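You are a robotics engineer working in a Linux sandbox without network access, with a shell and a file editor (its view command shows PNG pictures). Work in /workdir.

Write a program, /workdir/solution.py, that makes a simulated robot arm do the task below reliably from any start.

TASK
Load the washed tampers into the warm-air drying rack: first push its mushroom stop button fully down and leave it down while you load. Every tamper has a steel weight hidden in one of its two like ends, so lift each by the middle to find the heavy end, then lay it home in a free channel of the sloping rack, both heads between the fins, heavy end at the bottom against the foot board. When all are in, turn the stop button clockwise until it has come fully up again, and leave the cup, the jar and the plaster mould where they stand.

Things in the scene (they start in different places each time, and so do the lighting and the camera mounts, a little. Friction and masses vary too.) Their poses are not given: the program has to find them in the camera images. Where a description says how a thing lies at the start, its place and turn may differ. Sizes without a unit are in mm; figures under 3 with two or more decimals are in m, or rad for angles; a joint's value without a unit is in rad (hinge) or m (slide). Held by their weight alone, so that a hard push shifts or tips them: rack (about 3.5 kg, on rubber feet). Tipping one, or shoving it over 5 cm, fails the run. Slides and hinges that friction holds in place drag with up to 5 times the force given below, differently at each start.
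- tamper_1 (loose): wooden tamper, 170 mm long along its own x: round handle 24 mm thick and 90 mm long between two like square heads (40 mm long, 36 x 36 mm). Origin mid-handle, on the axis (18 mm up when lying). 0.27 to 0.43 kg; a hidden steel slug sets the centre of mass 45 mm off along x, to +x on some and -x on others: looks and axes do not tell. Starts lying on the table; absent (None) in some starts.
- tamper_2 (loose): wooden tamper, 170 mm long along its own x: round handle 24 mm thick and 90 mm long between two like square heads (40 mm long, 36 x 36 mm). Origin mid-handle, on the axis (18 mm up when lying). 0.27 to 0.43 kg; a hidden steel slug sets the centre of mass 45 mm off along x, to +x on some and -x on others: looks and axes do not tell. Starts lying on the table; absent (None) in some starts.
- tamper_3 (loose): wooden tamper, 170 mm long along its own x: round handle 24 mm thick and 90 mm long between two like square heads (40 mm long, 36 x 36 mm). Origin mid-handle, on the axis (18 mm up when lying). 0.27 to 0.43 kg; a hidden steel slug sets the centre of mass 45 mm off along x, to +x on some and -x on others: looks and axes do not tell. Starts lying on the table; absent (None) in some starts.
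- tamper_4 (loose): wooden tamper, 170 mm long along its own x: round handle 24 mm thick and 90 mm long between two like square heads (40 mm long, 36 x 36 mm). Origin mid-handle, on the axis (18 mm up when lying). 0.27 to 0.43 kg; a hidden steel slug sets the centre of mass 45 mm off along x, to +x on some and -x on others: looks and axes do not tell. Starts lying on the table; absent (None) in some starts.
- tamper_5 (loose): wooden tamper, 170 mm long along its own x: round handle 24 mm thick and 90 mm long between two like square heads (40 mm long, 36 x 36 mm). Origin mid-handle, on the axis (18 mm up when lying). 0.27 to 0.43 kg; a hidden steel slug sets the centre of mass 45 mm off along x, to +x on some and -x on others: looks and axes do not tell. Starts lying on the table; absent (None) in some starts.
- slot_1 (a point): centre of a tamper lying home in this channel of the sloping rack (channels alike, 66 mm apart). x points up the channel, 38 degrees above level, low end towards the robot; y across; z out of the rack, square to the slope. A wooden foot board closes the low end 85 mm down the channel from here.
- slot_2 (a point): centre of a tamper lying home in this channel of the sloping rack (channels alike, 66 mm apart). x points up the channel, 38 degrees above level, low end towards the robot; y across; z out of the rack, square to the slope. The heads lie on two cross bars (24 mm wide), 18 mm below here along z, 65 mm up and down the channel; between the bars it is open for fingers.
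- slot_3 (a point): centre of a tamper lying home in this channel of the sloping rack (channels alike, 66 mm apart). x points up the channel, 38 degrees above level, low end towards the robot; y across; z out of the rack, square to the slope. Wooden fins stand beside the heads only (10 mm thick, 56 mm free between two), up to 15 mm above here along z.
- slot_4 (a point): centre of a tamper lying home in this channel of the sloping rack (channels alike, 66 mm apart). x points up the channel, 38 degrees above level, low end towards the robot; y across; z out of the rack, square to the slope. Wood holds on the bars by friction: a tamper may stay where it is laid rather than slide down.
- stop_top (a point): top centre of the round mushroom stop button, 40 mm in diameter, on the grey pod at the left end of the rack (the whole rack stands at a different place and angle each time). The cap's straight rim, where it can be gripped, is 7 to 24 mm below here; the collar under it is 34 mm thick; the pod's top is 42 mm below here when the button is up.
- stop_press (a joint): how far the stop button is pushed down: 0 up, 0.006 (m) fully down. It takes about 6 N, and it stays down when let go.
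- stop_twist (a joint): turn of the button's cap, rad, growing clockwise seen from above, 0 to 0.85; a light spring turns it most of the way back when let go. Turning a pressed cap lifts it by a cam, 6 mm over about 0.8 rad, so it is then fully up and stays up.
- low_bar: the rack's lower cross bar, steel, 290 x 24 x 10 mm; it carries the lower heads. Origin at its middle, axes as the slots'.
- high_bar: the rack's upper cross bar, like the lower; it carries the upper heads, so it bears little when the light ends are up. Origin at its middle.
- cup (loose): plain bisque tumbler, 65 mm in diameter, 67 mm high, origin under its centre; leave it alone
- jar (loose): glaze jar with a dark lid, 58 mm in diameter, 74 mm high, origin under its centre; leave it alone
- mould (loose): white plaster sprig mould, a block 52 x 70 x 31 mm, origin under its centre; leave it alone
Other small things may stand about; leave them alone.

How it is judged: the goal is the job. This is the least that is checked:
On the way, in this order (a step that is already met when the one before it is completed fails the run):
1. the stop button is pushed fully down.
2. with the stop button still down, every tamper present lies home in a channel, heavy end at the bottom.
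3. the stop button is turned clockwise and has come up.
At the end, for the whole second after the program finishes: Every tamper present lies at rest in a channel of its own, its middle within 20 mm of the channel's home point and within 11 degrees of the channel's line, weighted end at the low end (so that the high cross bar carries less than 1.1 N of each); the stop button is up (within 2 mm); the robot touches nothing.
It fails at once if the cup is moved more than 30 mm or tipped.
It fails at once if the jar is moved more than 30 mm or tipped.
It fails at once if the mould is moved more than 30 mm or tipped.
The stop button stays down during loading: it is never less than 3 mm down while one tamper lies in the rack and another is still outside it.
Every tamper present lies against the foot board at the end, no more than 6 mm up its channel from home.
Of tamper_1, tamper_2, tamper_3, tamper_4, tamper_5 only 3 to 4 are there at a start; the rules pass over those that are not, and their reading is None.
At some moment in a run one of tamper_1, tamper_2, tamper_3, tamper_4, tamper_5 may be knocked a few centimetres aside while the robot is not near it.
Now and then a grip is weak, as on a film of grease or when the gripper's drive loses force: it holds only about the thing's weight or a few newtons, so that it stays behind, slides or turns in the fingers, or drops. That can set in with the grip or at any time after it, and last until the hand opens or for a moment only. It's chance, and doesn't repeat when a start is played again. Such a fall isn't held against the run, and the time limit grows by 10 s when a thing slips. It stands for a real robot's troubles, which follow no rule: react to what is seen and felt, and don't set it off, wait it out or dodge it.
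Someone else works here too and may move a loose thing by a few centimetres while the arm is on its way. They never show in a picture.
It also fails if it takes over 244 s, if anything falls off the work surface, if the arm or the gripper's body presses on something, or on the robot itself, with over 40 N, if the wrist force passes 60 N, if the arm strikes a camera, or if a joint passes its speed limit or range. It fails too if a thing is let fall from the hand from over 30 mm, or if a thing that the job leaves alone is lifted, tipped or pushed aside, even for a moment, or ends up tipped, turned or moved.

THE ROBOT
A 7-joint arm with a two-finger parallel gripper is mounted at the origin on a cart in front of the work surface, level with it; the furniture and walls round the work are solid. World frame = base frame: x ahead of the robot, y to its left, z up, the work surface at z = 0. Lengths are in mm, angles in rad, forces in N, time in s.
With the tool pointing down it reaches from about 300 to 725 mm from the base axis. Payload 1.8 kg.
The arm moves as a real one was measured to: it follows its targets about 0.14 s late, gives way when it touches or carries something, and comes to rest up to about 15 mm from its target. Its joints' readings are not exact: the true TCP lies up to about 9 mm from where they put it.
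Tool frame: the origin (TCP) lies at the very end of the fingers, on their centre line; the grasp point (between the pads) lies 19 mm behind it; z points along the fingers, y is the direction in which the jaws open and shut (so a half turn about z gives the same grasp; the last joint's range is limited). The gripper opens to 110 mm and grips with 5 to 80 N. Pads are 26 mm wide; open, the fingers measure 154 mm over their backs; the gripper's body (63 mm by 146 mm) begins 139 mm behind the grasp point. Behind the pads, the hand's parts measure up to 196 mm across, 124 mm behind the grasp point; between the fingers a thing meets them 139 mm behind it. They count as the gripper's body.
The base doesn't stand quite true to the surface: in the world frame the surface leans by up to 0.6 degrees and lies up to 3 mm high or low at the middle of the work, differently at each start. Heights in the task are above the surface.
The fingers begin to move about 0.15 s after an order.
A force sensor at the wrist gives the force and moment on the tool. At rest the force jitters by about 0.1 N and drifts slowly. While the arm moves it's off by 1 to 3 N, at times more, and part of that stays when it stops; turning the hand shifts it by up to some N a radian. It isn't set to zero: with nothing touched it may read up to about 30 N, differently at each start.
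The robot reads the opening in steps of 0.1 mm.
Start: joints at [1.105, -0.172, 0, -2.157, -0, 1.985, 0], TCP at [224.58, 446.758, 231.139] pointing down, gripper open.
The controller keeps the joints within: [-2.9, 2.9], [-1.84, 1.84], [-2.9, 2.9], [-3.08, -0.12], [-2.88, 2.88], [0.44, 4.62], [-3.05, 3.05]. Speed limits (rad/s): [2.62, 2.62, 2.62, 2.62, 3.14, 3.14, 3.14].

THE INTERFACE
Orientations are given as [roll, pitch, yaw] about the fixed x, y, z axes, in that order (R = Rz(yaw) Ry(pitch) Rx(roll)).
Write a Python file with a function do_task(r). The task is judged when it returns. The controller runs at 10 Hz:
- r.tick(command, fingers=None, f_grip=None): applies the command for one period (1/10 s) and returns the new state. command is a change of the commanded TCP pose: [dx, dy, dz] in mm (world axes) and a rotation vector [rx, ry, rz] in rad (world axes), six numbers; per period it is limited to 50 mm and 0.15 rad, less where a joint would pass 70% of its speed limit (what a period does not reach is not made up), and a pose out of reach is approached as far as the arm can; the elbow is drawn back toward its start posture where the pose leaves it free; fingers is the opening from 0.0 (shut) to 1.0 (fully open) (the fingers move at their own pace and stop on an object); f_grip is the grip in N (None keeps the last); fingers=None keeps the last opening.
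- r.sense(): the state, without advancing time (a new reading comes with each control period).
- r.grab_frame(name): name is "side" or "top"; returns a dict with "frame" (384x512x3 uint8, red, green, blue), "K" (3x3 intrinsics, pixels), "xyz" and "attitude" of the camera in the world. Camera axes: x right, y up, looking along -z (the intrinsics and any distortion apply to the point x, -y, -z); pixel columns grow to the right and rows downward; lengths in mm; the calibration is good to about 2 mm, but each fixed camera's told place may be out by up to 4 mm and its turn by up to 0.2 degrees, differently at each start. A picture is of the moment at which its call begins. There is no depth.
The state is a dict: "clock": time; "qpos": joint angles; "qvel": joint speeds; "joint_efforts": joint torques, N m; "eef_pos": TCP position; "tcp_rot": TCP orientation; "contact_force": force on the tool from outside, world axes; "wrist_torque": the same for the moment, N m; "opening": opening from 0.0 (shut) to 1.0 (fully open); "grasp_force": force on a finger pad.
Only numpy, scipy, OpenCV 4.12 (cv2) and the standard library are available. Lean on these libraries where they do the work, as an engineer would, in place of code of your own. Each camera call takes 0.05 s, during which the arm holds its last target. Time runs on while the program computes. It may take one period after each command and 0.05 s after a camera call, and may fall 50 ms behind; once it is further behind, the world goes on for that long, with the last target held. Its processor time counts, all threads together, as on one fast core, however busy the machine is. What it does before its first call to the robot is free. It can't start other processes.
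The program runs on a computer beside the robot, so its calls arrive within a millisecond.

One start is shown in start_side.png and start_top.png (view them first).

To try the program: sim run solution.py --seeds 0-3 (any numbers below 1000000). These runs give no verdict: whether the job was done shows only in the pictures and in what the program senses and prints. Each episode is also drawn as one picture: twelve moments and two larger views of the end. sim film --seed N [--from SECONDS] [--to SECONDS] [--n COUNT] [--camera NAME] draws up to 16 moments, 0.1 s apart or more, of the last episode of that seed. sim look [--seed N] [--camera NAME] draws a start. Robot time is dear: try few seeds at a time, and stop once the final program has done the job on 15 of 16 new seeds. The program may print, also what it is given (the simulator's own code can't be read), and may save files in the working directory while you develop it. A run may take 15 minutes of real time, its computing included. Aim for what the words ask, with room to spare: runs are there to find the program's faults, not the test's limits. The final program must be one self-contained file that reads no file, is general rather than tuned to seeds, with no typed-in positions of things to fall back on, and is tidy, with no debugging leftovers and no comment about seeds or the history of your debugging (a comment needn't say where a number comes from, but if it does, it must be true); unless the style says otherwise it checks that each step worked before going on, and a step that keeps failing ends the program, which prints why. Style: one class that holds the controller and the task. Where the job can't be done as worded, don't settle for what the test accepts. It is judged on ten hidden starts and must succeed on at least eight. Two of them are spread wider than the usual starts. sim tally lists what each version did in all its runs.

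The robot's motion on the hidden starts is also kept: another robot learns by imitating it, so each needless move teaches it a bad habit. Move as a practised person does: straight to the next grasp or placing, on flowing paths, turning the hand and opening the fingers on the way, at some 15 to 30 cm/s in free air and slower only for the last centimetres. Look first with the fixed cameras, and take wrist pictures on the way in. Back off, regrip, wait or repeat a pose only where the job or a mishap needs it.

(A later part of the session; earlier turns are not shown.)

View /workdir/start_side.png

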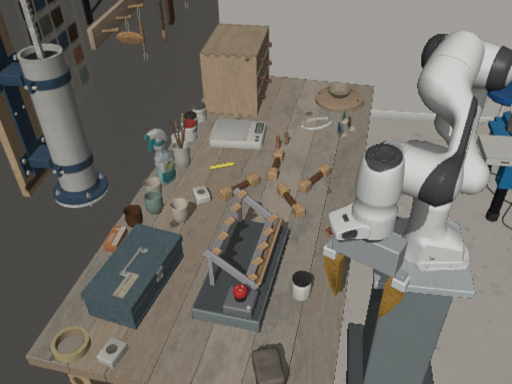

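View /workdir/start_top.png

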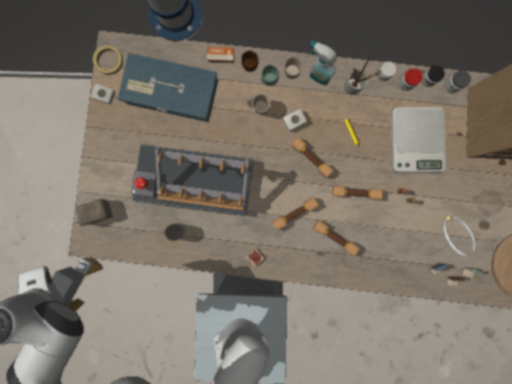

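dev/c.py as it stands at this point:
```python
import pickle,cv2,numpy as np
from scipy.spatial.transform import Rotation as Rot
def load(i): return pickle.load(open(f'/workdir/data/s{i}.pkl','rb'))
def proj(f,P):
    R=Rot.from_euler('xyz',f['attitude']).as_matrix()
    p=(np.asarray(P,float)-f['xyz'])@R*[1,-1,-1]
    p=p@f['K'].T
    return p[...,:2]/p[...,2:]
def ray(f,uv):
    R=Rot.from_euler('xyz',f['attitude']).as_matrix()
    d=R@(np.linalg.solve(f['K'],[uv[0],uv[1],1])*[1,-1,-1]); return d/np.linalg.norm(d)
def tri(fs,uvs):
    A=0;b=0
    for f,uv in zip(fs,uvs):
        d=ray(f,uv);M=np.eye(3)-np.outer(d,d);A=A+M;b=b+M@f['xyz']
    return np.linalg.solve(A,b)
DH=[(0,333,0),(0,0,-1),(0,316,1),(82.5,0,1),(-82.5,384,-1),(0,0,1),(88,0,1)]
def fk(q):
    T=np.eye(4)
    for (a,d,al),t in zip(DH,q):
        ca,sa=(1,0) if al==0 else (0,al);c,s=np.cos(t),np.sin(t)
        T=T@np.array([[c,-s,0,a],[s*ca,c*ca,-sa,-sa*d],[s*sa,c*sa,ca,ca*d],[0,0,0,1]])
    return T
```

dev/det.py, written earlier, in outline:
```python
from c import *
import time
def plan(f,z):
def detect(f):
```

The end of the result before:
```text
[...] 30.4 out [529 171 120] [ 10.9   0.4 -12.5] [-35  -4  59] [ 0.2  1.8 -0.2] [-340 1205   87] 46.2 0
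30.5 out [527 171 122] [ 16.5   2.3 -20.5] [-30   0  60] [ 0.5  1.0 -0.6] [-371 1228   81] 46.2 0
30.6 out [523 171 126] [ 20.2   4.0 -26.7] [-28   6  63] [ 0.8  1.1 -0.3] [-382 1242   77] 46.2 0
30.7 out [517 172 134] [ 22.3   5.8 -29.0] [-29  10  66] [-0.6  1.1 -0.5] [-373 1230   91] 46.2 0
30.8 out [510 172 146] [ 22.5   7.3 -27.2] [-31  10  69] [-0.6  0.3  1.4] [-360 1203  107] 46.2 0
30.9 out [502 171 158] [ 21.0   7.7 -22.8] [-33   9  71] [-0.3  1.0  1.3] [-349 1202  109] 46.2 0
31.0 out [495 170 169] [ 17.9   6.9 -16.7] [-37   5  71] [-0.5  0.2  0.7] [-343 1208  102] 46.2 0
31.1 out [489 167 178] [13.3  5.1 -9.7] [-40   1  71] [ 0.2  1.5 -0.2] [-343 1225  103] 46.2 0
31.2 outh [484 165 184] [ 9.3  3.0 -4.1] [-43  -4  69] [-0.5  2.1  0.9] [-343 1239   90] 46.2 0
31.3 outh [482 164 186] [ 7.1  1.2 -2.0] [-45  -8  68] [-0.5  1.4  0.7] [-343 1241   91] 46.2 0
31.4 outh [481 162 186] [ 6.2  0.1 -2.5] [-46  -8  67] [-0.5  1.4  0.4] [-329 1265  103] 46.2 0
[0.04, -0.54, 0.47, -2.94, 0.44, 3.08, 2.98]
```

```bash
cd /workdir/dev; cat > sheet.py <<'E'
from c import *
def crop(f,P,r=45,z=5):
    u=proj(f,P).round().astype(int);im=np.pad(f['frame'],((r,r),(r,r),(0,0)))[u[1]:u[1]+2*r,u[0]:u[0]+2*r,::-1]
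    im=cv2.resize(im,None,fx=z,fy=z,interpolation=cv2.INTER_CUBIC);q=((proj(f,P)-u+r+.5)*z).astype(int);cv2.drawMarker(im,tuple(q.tolist()),(0,255,0),0,9);return im
if __name__=='__main__':
    log,fr=pickle.load(open('../data/exp1.pkl','rb'))
    for n,ks in(('a',[1,2,4,7]),('b',[8,9,11,12])):
        cv2.imwrite(f'/tmp/{n}.png',np.vstack([np.hstack([crop(fr[k][c],fr[k][1]['eef_pos'],50) for k in ks]) for c in(2,3)]))
    np.set_printoptions(suppress=True,precision=3,linewidth=200)
    free=[l for l in log if l['clock']<4.5 or 7<l['clock']<14.3 or l['clock']>30.5]
    A=[];y=[]
    sk=lambda v:np.array([[0,-v[2],v[1]],[v[2],0,-v[0]],[-v[1],v[0],0]])
    for l in free:
        R=Rot.from_euler('xyz',l['tcp_rot']).as_matrix();A.append(np.c_[np.eye(3),R,sk([0,0,1])@R]);y.append(np.c_[l['wrist_torque'],l['contact_force']])
    A=np.vstack(A);y=np.vstack(y);x=np.linalg.lstsq(A,y,rcond=1e-4)[0];print(x.T,(y-A@x).reshape(-1,3,2).std(0).T)
    r=(y-A@x).reshape(-1,3,2)
    for l,e in list(zip(free,r))[::5]:print(round(l['clock'],1),(e[:,0]*1e3).round())
E
python3 sheet.py
```

View /tmp/a.png

View /tmp/b.png

View /workdir/pics/film_21_1.png

```text
[[ -0.067  -0.077   0.048  -0.142   0.144   0.112   0.187   0.229   2.263]
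 [  0.281  -3.927  -1.926   0.386 -14.089  -0.031 -14.37   -0.561   5.562]] [[0.04  0.026 0.01 ]
 [0.684 0.718 0.776]]
0.2 [31. 11.  6.]
0.7 [46. 62. 11.]
1.2 [ 7. 22. -3.]
1.7 [-17. -36.  -3.]
2.2 [-25. -55.  -7.]
2.7 [12. 15. -9.]
3.3 [ -3.  17. -12.]
3.8 [12.  9. -5.]
4.3 [  8.   8. -10.]
7.5 [ 57. -18.  -6.]
8.0 [104.  -5. -11.]
8.5 [ 21.  16. -11.]
9.0 [-41.  17.  -1.]
9.5 [-103.   35.    2.]
10.0 [ 54. -12.  -4.]
10.5 [-2. -8.  3.]
11.0 [-45.   8.  -3.]
11.5 [-64.   5.  14.]
12.1 [-18. -17.  14.]
12.6 [ -9. -18.  16.]
13.1 [-20. -23.  11.]
13.7 [-12. -23.  13.]
14.2 [-10. -26.  15.]
31.0 [ 10. -12.   4.]
```

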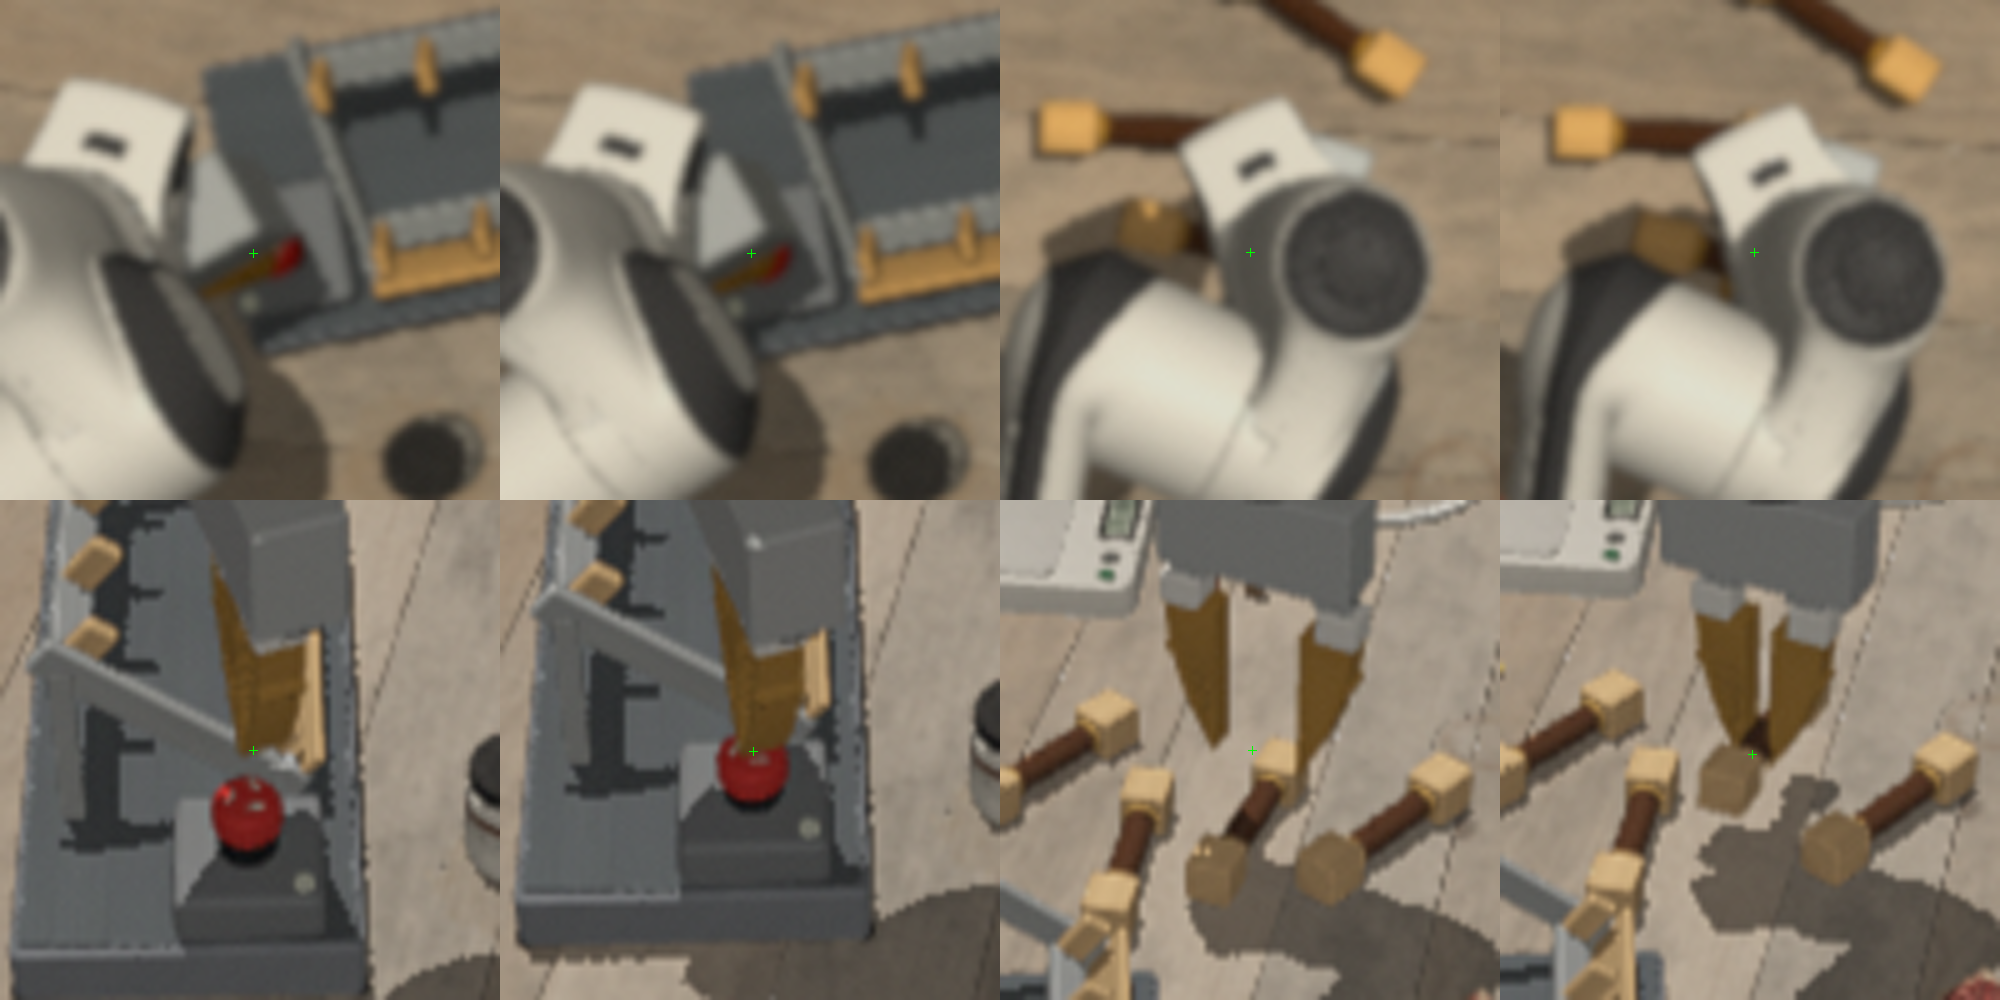

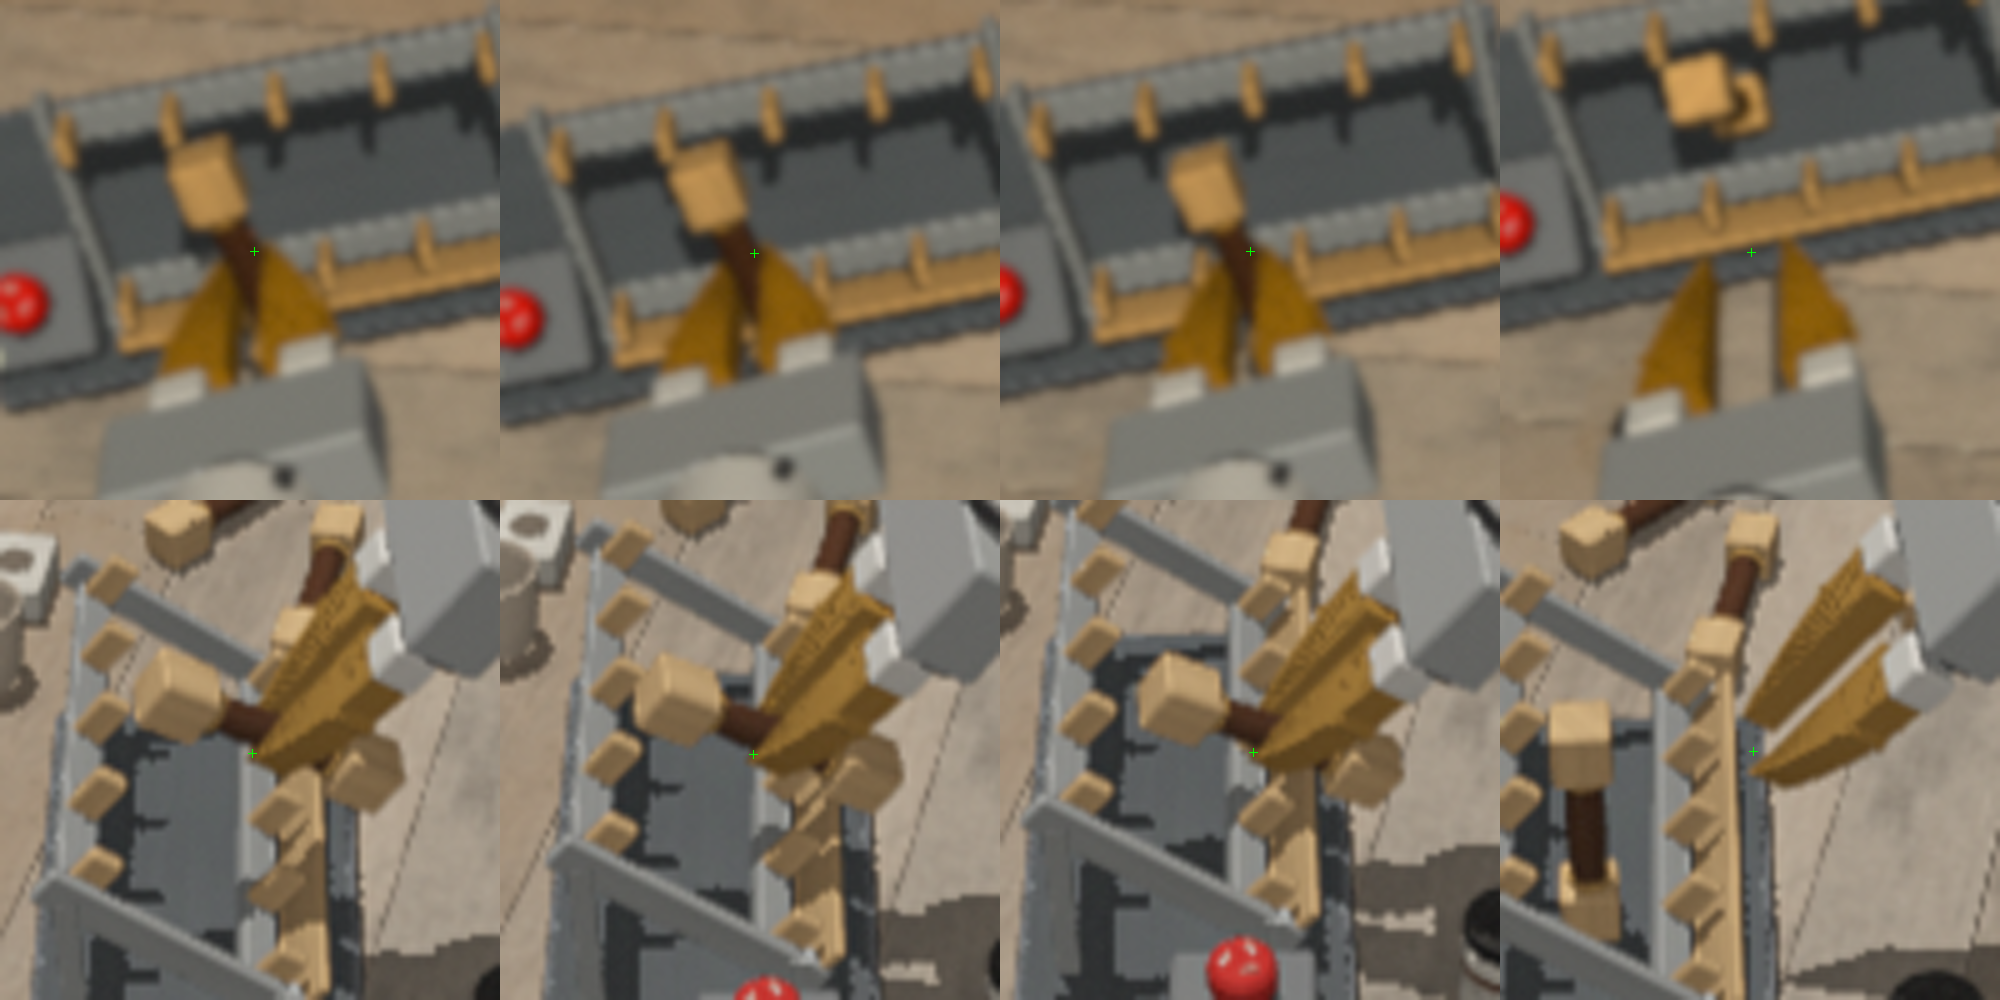

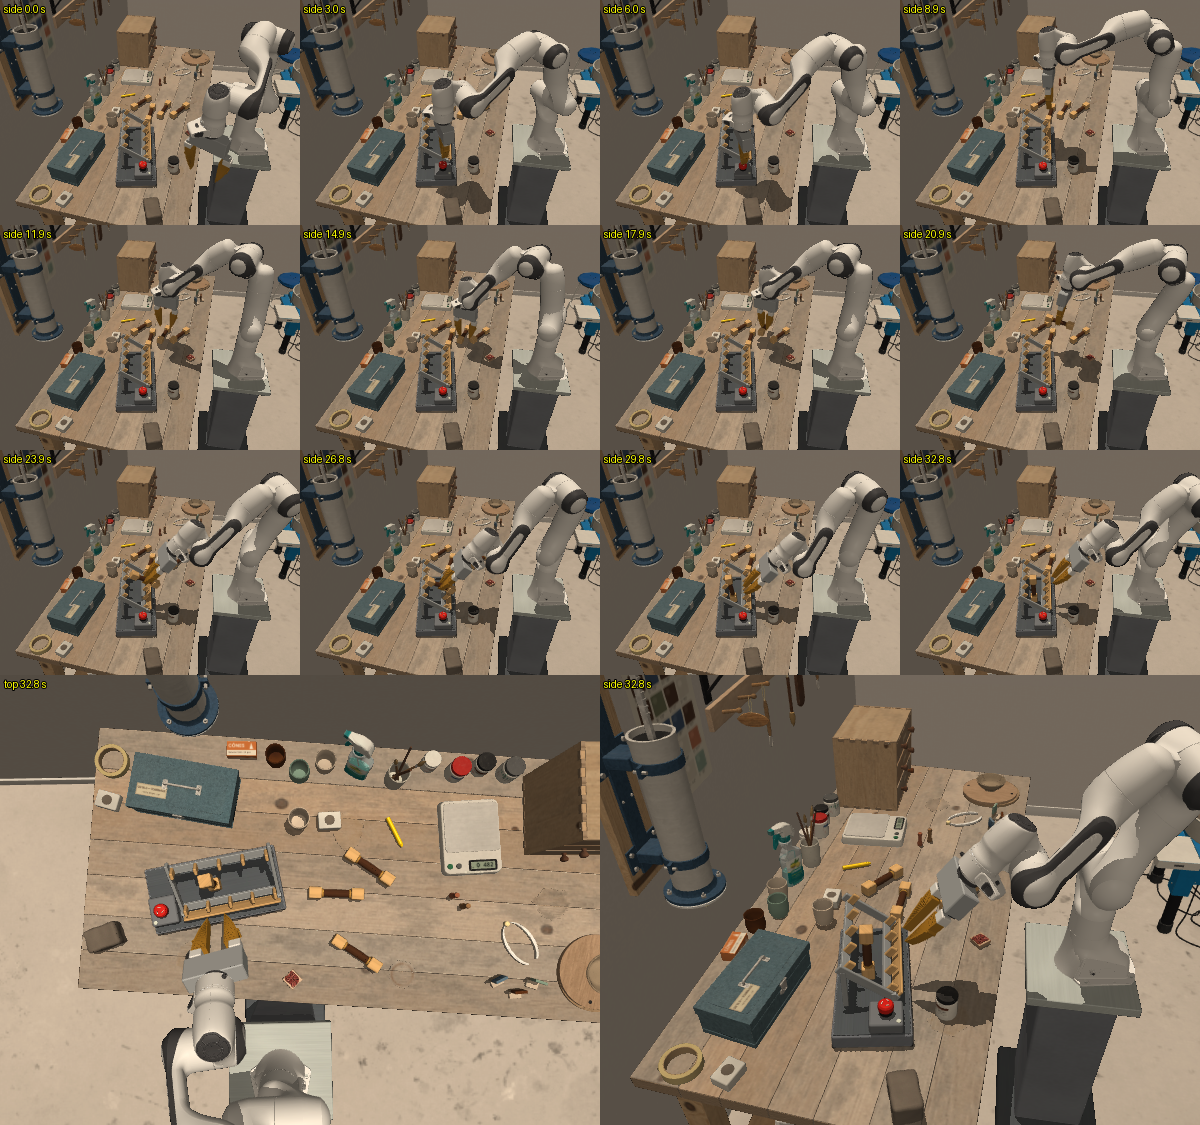

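```bash
cd /workdir; cat > dev/exp2.py <<'E'
import pickle,numpy as np
from scipy.spatial.transform import Rotation as Rot
def rot(p): return Rot.from_rotvec([p[3],p[4],0])*Rot.from_euler('z',p[5])*Rot.from_euler('x',np.pi)
def do_task(r):
    s=r.sense();log=[];fr=[]
    hist=[np.r_[s['eef_pos'],0,0,s['tcp_rot'][2]]]*3;last=np.zeros(6)
    def tick(p,tag,g,kp):
        nonlocal s,last
        e=.4*hist[-1]+.3*hist[-2]+.3*hist[-3] if 0 else .0*hist[-1]+.6*hist[-2]+.4*hist[-3]
        err=np.r_[e[:3]-s['eef_pos'],(rot(e)*Rot.from_euler('xyz',s['tcp_rot']).inv()).as_rotvec()]
        s=r.tick(np.r_[p[:3]-hist[-1][:3],(rot(p)*rot(hist[-1]).inv()).as_rotvec()]+g*err+kp*(err-last),.5);last=err;hist.append(np.array(p,float))
        log.append(dict(s,cmd=hist[-1],tag=tag,err=err))
    def go(p,T,tag,hold=0,g=.3,kp=.4):
        a=hist[-1].copy();n=int(T*10)
        for k in range(1,n+1):
            u=k/n;tick(a+(np.array(p)-a)*(3*u*u-2*u**3),tag,g,kp)
        for k in range(hold):tick(hist[-1],tag+'h',g,kp)
    def snap(): fr.append((len(log),s,r.grab_frame('top'),r.grab_frame('side')))
    def P(rad,z,az,t,yaw): return np.array([rad*np.cos(az),rad*np.sin(az),z,t*np.sin(az),-t*np.cos(az),yaw])
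    try:
        snap()
        go(P(520,280,.3,0,0),2,'a');snap()
        go(P(560,200,-.3,.66,-.3),2,'b');snap()
        go(P(560,125,-.3,.66,-.3),1,'c',5);snap()
        go(P(470,125,-.3,.66,-.3),2.5,'in',3);snap()
        go(P(560,190,-.3,.66,-2.9),3,'spin');snap()
        go(P(560,190,-.3,.66,-3.6),2,'more',5);snap()
    finally: pickle.dump((log,fr),open('data/exp2.pkl','wb'))
E
sim run dev/exp2.py --seeds 1; cd dev; python3 -c "
from c import *
np.set_printoptions(suppress=True,precision=2,linewidth=250,floatmode='fixed')
log,fr=pickle.load(open('../data/exp2.pkl','rb'))
for l in log[::3]: print('%.1f'%l['clock'],l['tag'],(l['err']*[1,1,1,1e3,1e3,1e3]).round().astype(int),l['qpos'],l['joint_efforts'][:4].round().astype(int))
from det import *
ims=[]
for i in (4,6,7,8,11,16,2,12):
    im=plan(load(i)['top'][0],26)[::-1,::-1][0:160,110:290]+2;w=(im[...,0]-im[...,2])/im.sum(2)
    ims.append(np.vstack([im[...,::-1],np.dstack([np.clip(w/np.median(w)*128,0,255)]*3)]))
cv2.imwrite('/tmp/a.png',cv2.resize(np.vstack([np.hstack(ims[:4]),np.hstack(ims[4:])]),None,fx=2.7,fy=2.7,interpolation=cv2.INTER_CUBIC).clip(0,255).astype('u1'))
"
```

View /tmp/a.png

```text
seed 1: ran (15.8 s)
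  peaks (forces smoothed over 0.04 s; joint_speed as a share of its limit): {'wrist_N': 1.38, 'joint_speed': 0.4}
seed 1 drawn, picture: /workdir/pics/film_22_1.png
1 run
0.2 a [0 0 0 0 0 0] [ 1.10 -0.17 -0.00 -2.16  0.00  1.99  0.00] [ -1 -27  -1  25]
0.5 a [ 0 -3  1 -1 -2 -7] [ 1.10 -0.17 -0.02 -2.16 -0.00  1.98  0.01] [ -3 -30  -2  25]
0.8 a [ -3  -7   5   3 -11  -5] [ 1.03 -0.21 -0.08 -2.18 -0.01  1.96  0.06] [ -1 -29   0  25]
1.1 a [-4  2 -2 -2 -2 -2] [ 0.92 -0.29 -0.14 -2.22 -0.04  1.93  0.14] [ -1 -24   1  25]
1.4 a [ 3  3  1 -5  3 -4] [ 0.81 -0.30 -0.20 -2.21 -0.06  1.93  0.22] [ -1 -23   2  28]
1.7 a [  8   4  -1 -11   6  -4] [ 0.70 -0.25 -0.25 -2.12 -0.06  1.89  0.28] [  0 -22   2  26]
2.0 a [ 1  2 -2  6  8 -4] [ 0.63 -0.16 -0.27 -2.02 -0.06  1.86  0.32] [  0 -28   2  27]
2.4 b [-5  4  3 19 -2  4] [ 0.59 -0.12 -0.27 -1.97 -0.05  1.85  0.34] [ -2 -30   2  26]
2.7 b [ -7  -6  -1   3 -18   5] [ 0.54 -0.15 -0.26 -2.02 -0.06  1.91  0.34] [ -3 -31   1  24]
3.0 b [ -9   2   0  -1 -11   7] [ 0.45 -0.29 -0.25 -2.23 -0.17  2.09  0.36] [ -1 -25   3  25]
3.3 b [ 1  2 -1 -5 -2  1] [ 0.33 -0.42 -0.25 -2.46 -0.29  2.32  0.39] [ -2 -19   3  25]
3.6 b [ 2 -1  1  0  2 -3] [ 0.17 -0.47 -0.27 -2.63 -0.40  2.59  0.41] [ -1 -18   3  25]
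3.9 b [ 4  0  0 -3  3  3] [ 0.02 -0.47 -0.30 -2.75 -0.49  2.85  0.41] [ -1 -14   3  24]
4.2 b [ 8 -4 -6 -9 11 10] [-0.08 -0.42 -0.30 -2.79 -0.51  3.02  0.40] [ -1 -15   3  23]
4.6 c [ 4 -3  6 -5 -4  1] [-0.12 -0.36 -0.28 -2.79 -0.51  3.09  0.39] [ -2 -16   2  23]
4.9 c [-1  0 -9  9  8 -3] [-0.23 -0.29 -0.18 -2.79 -0.51  3.18  0.39] [ -2 -17   2  20]
5.2 c [  0   2   0  15  -5 -10] [-0.50 -0.16  0.09 -2.81 -0.47  3.32  0.38] [  0 -22  -1  19]
5.5 ch [ -2  -2   6 -13  -6   4] [-0.59 -0.12  0.20 -2.81 -0.39  3.36  0.32] [ -1 -22   0  18]
5.8 ch [-3  1  3 -4  0  0] [-0.59 -0.12  0.20 -2.81 -0.37  3.37  0.30] [  0 -23  -1  18]
6.2 in [-2  2  4 -2 -3  1] [-0.59 -0.13  0.19 -2.82 -0.36  3.37  0.29] [  1 -24  -1  18]
6.5 in [-2  1  1  0  0 -1] [-0.56 -0.15  0.17 -2.85 -0.36  3.37  0.29] [  1 -22  -1  18]
6.8 in [0 1 0 0 0 1] [-0.53 -0.19  0.13 -2.89 -0.36  3.37  0.29] [  1 -21  -1  18]
7.1 in [ 0  1  1 -1 -2  5] [-0.50 -0.24  0.10 -2.93 -0.36  3.37  0.29] [  1 -20  -2  18]
7.4 in [ 0  1  0 -1 -1  6] [-0.48 -0.29  0.07 -2.98 -0.37  3.37  0.29] [  1 -18  -2  18]
7.7 in [ 1  1  0  5 -1 -4] [-0.47 -0.34  0.04 -3.03 -0.40  3.37  0.29] [  0 -16  -1  18]
8.0 in [ -1  -7  -1   0   3 -21] [-0.49 -0.38  0.02 -3.05 -0.62  3.37  0.46] [ -2 -15  -2  18]
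8.3 in [ 0 -2 -2 -3  4 -5] [-0.56 -0.40  0.02 -3.05 -0.78  3.37  0.58] [ -1 -14   0  18]
8.6 inh [ 1  1  0 -1  1  1] [-0.58 -0.40  0.03 -3.05 -0.82  3.37  0.61] [ -1 -14  -1  18]
9.0 spin [ 0 -1  0 -1  0  0] [-0.58 -0.40  0.03 -3.05 -0.82  3.37  0.62] [ -1 -14  -1  18]
9.3 spin [ 3  0  2  3 -3 -1] [-0.58 -0.41  0.03 -3.05 -0.81  3.36  0.70] [  1 -14  -2  20]
9.6 spin [ 5  4  2  9 -5  5] [-0.50 -0.41 -0.01 -3.04 -0.70  3.32  0.85] [  1 -14  -1  20]
9.9 spin [ 0  0 -2  8 -1  1] [-0.41 -0.41 -0.05 -3.01 -0.56  3.28  1.04] [  1 -14  -1  21]
10.2 spin [ 1  1 -1  7 -1  2] [-0.35 -0.41 -0.06 -2.99 -0.38  3.25  1.27] [  1 -14   0  22]
10.5 spin [ 2  1 -3  5  2  1] [-0.31 -0.41 -0.05 -2.96 -0.20  3.21  1.52] [  1 -13   1  22]
10.8 spin [ 3  1 -4  4  4  0] [-0.30 -0.40 -0.01 -2.92 -0.03  3.19  1.78] [  1 -14   0  23]
11.1 spin [ 0 -2  0  0  2 -5] [-0.30 -0.36  0.04 -2.87  0.12  3.16  2.01] [ -1 -16   0  23]
11.4 spin [-2 -5  1 -4  2 -8] [-0.34 -0.35  0.09 -2.83  0.21  3.14  2.22] [ -1 -17   0  23]
11.7 spin [ 0  1  0  2  0 -2] [-0.37 -0.35  0.12 -2.81  0.25  3.12  2.36] [ -1 -17   0  24]
12.1 more [-1 -1  1 -5  1  5] [-0.37 -0.34  0.13 -2.80  0.25  3.12  2.43] [ -1 -18  -1  24]
12.4 more [-1 -1  1 -4  0  4] [-0.37 -0.34  0.13 -2.80  0.25  3.12  2.48] [ -1 -18  -1  24]
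12.7 more [ 0  1  1  0 -1 -1] [-0.38 -0.34  0.13 -2.80  0.26  3.12  2.58] [ -1 -18   0  24]
13.0 more [ 0  0  1  0 -1 -1] [-0.39 -0.34  0.15 -2.80  0.29  3.12  2.71] [ -1 -18  -1  24]
13.3 more [ 0  0  1  0 -1 -2] [-0.40 -0.34  0.17 -2.79  0.33  3.12  2.83] [ -1 -18  -1  24]
13.6 more [ 0  0  1  1 -1 -1] [-0.42 -0.34  0.20 -2.79  0.37  3.11  2.93] [ -1 -19  -1  24]
13.9 more [ 0  0  1  1 -1 -1] [-0.44 -0.34  0.23 -2.79  0.42  3.11  2.97] [ -1 -19  -1  24]
14.2 moreh [-1  0  1  0 -1  1] [-0.44 -0.34  0.23 -2.79  0.43  3.11  2.98] [ -1 -19  -1  24]
```

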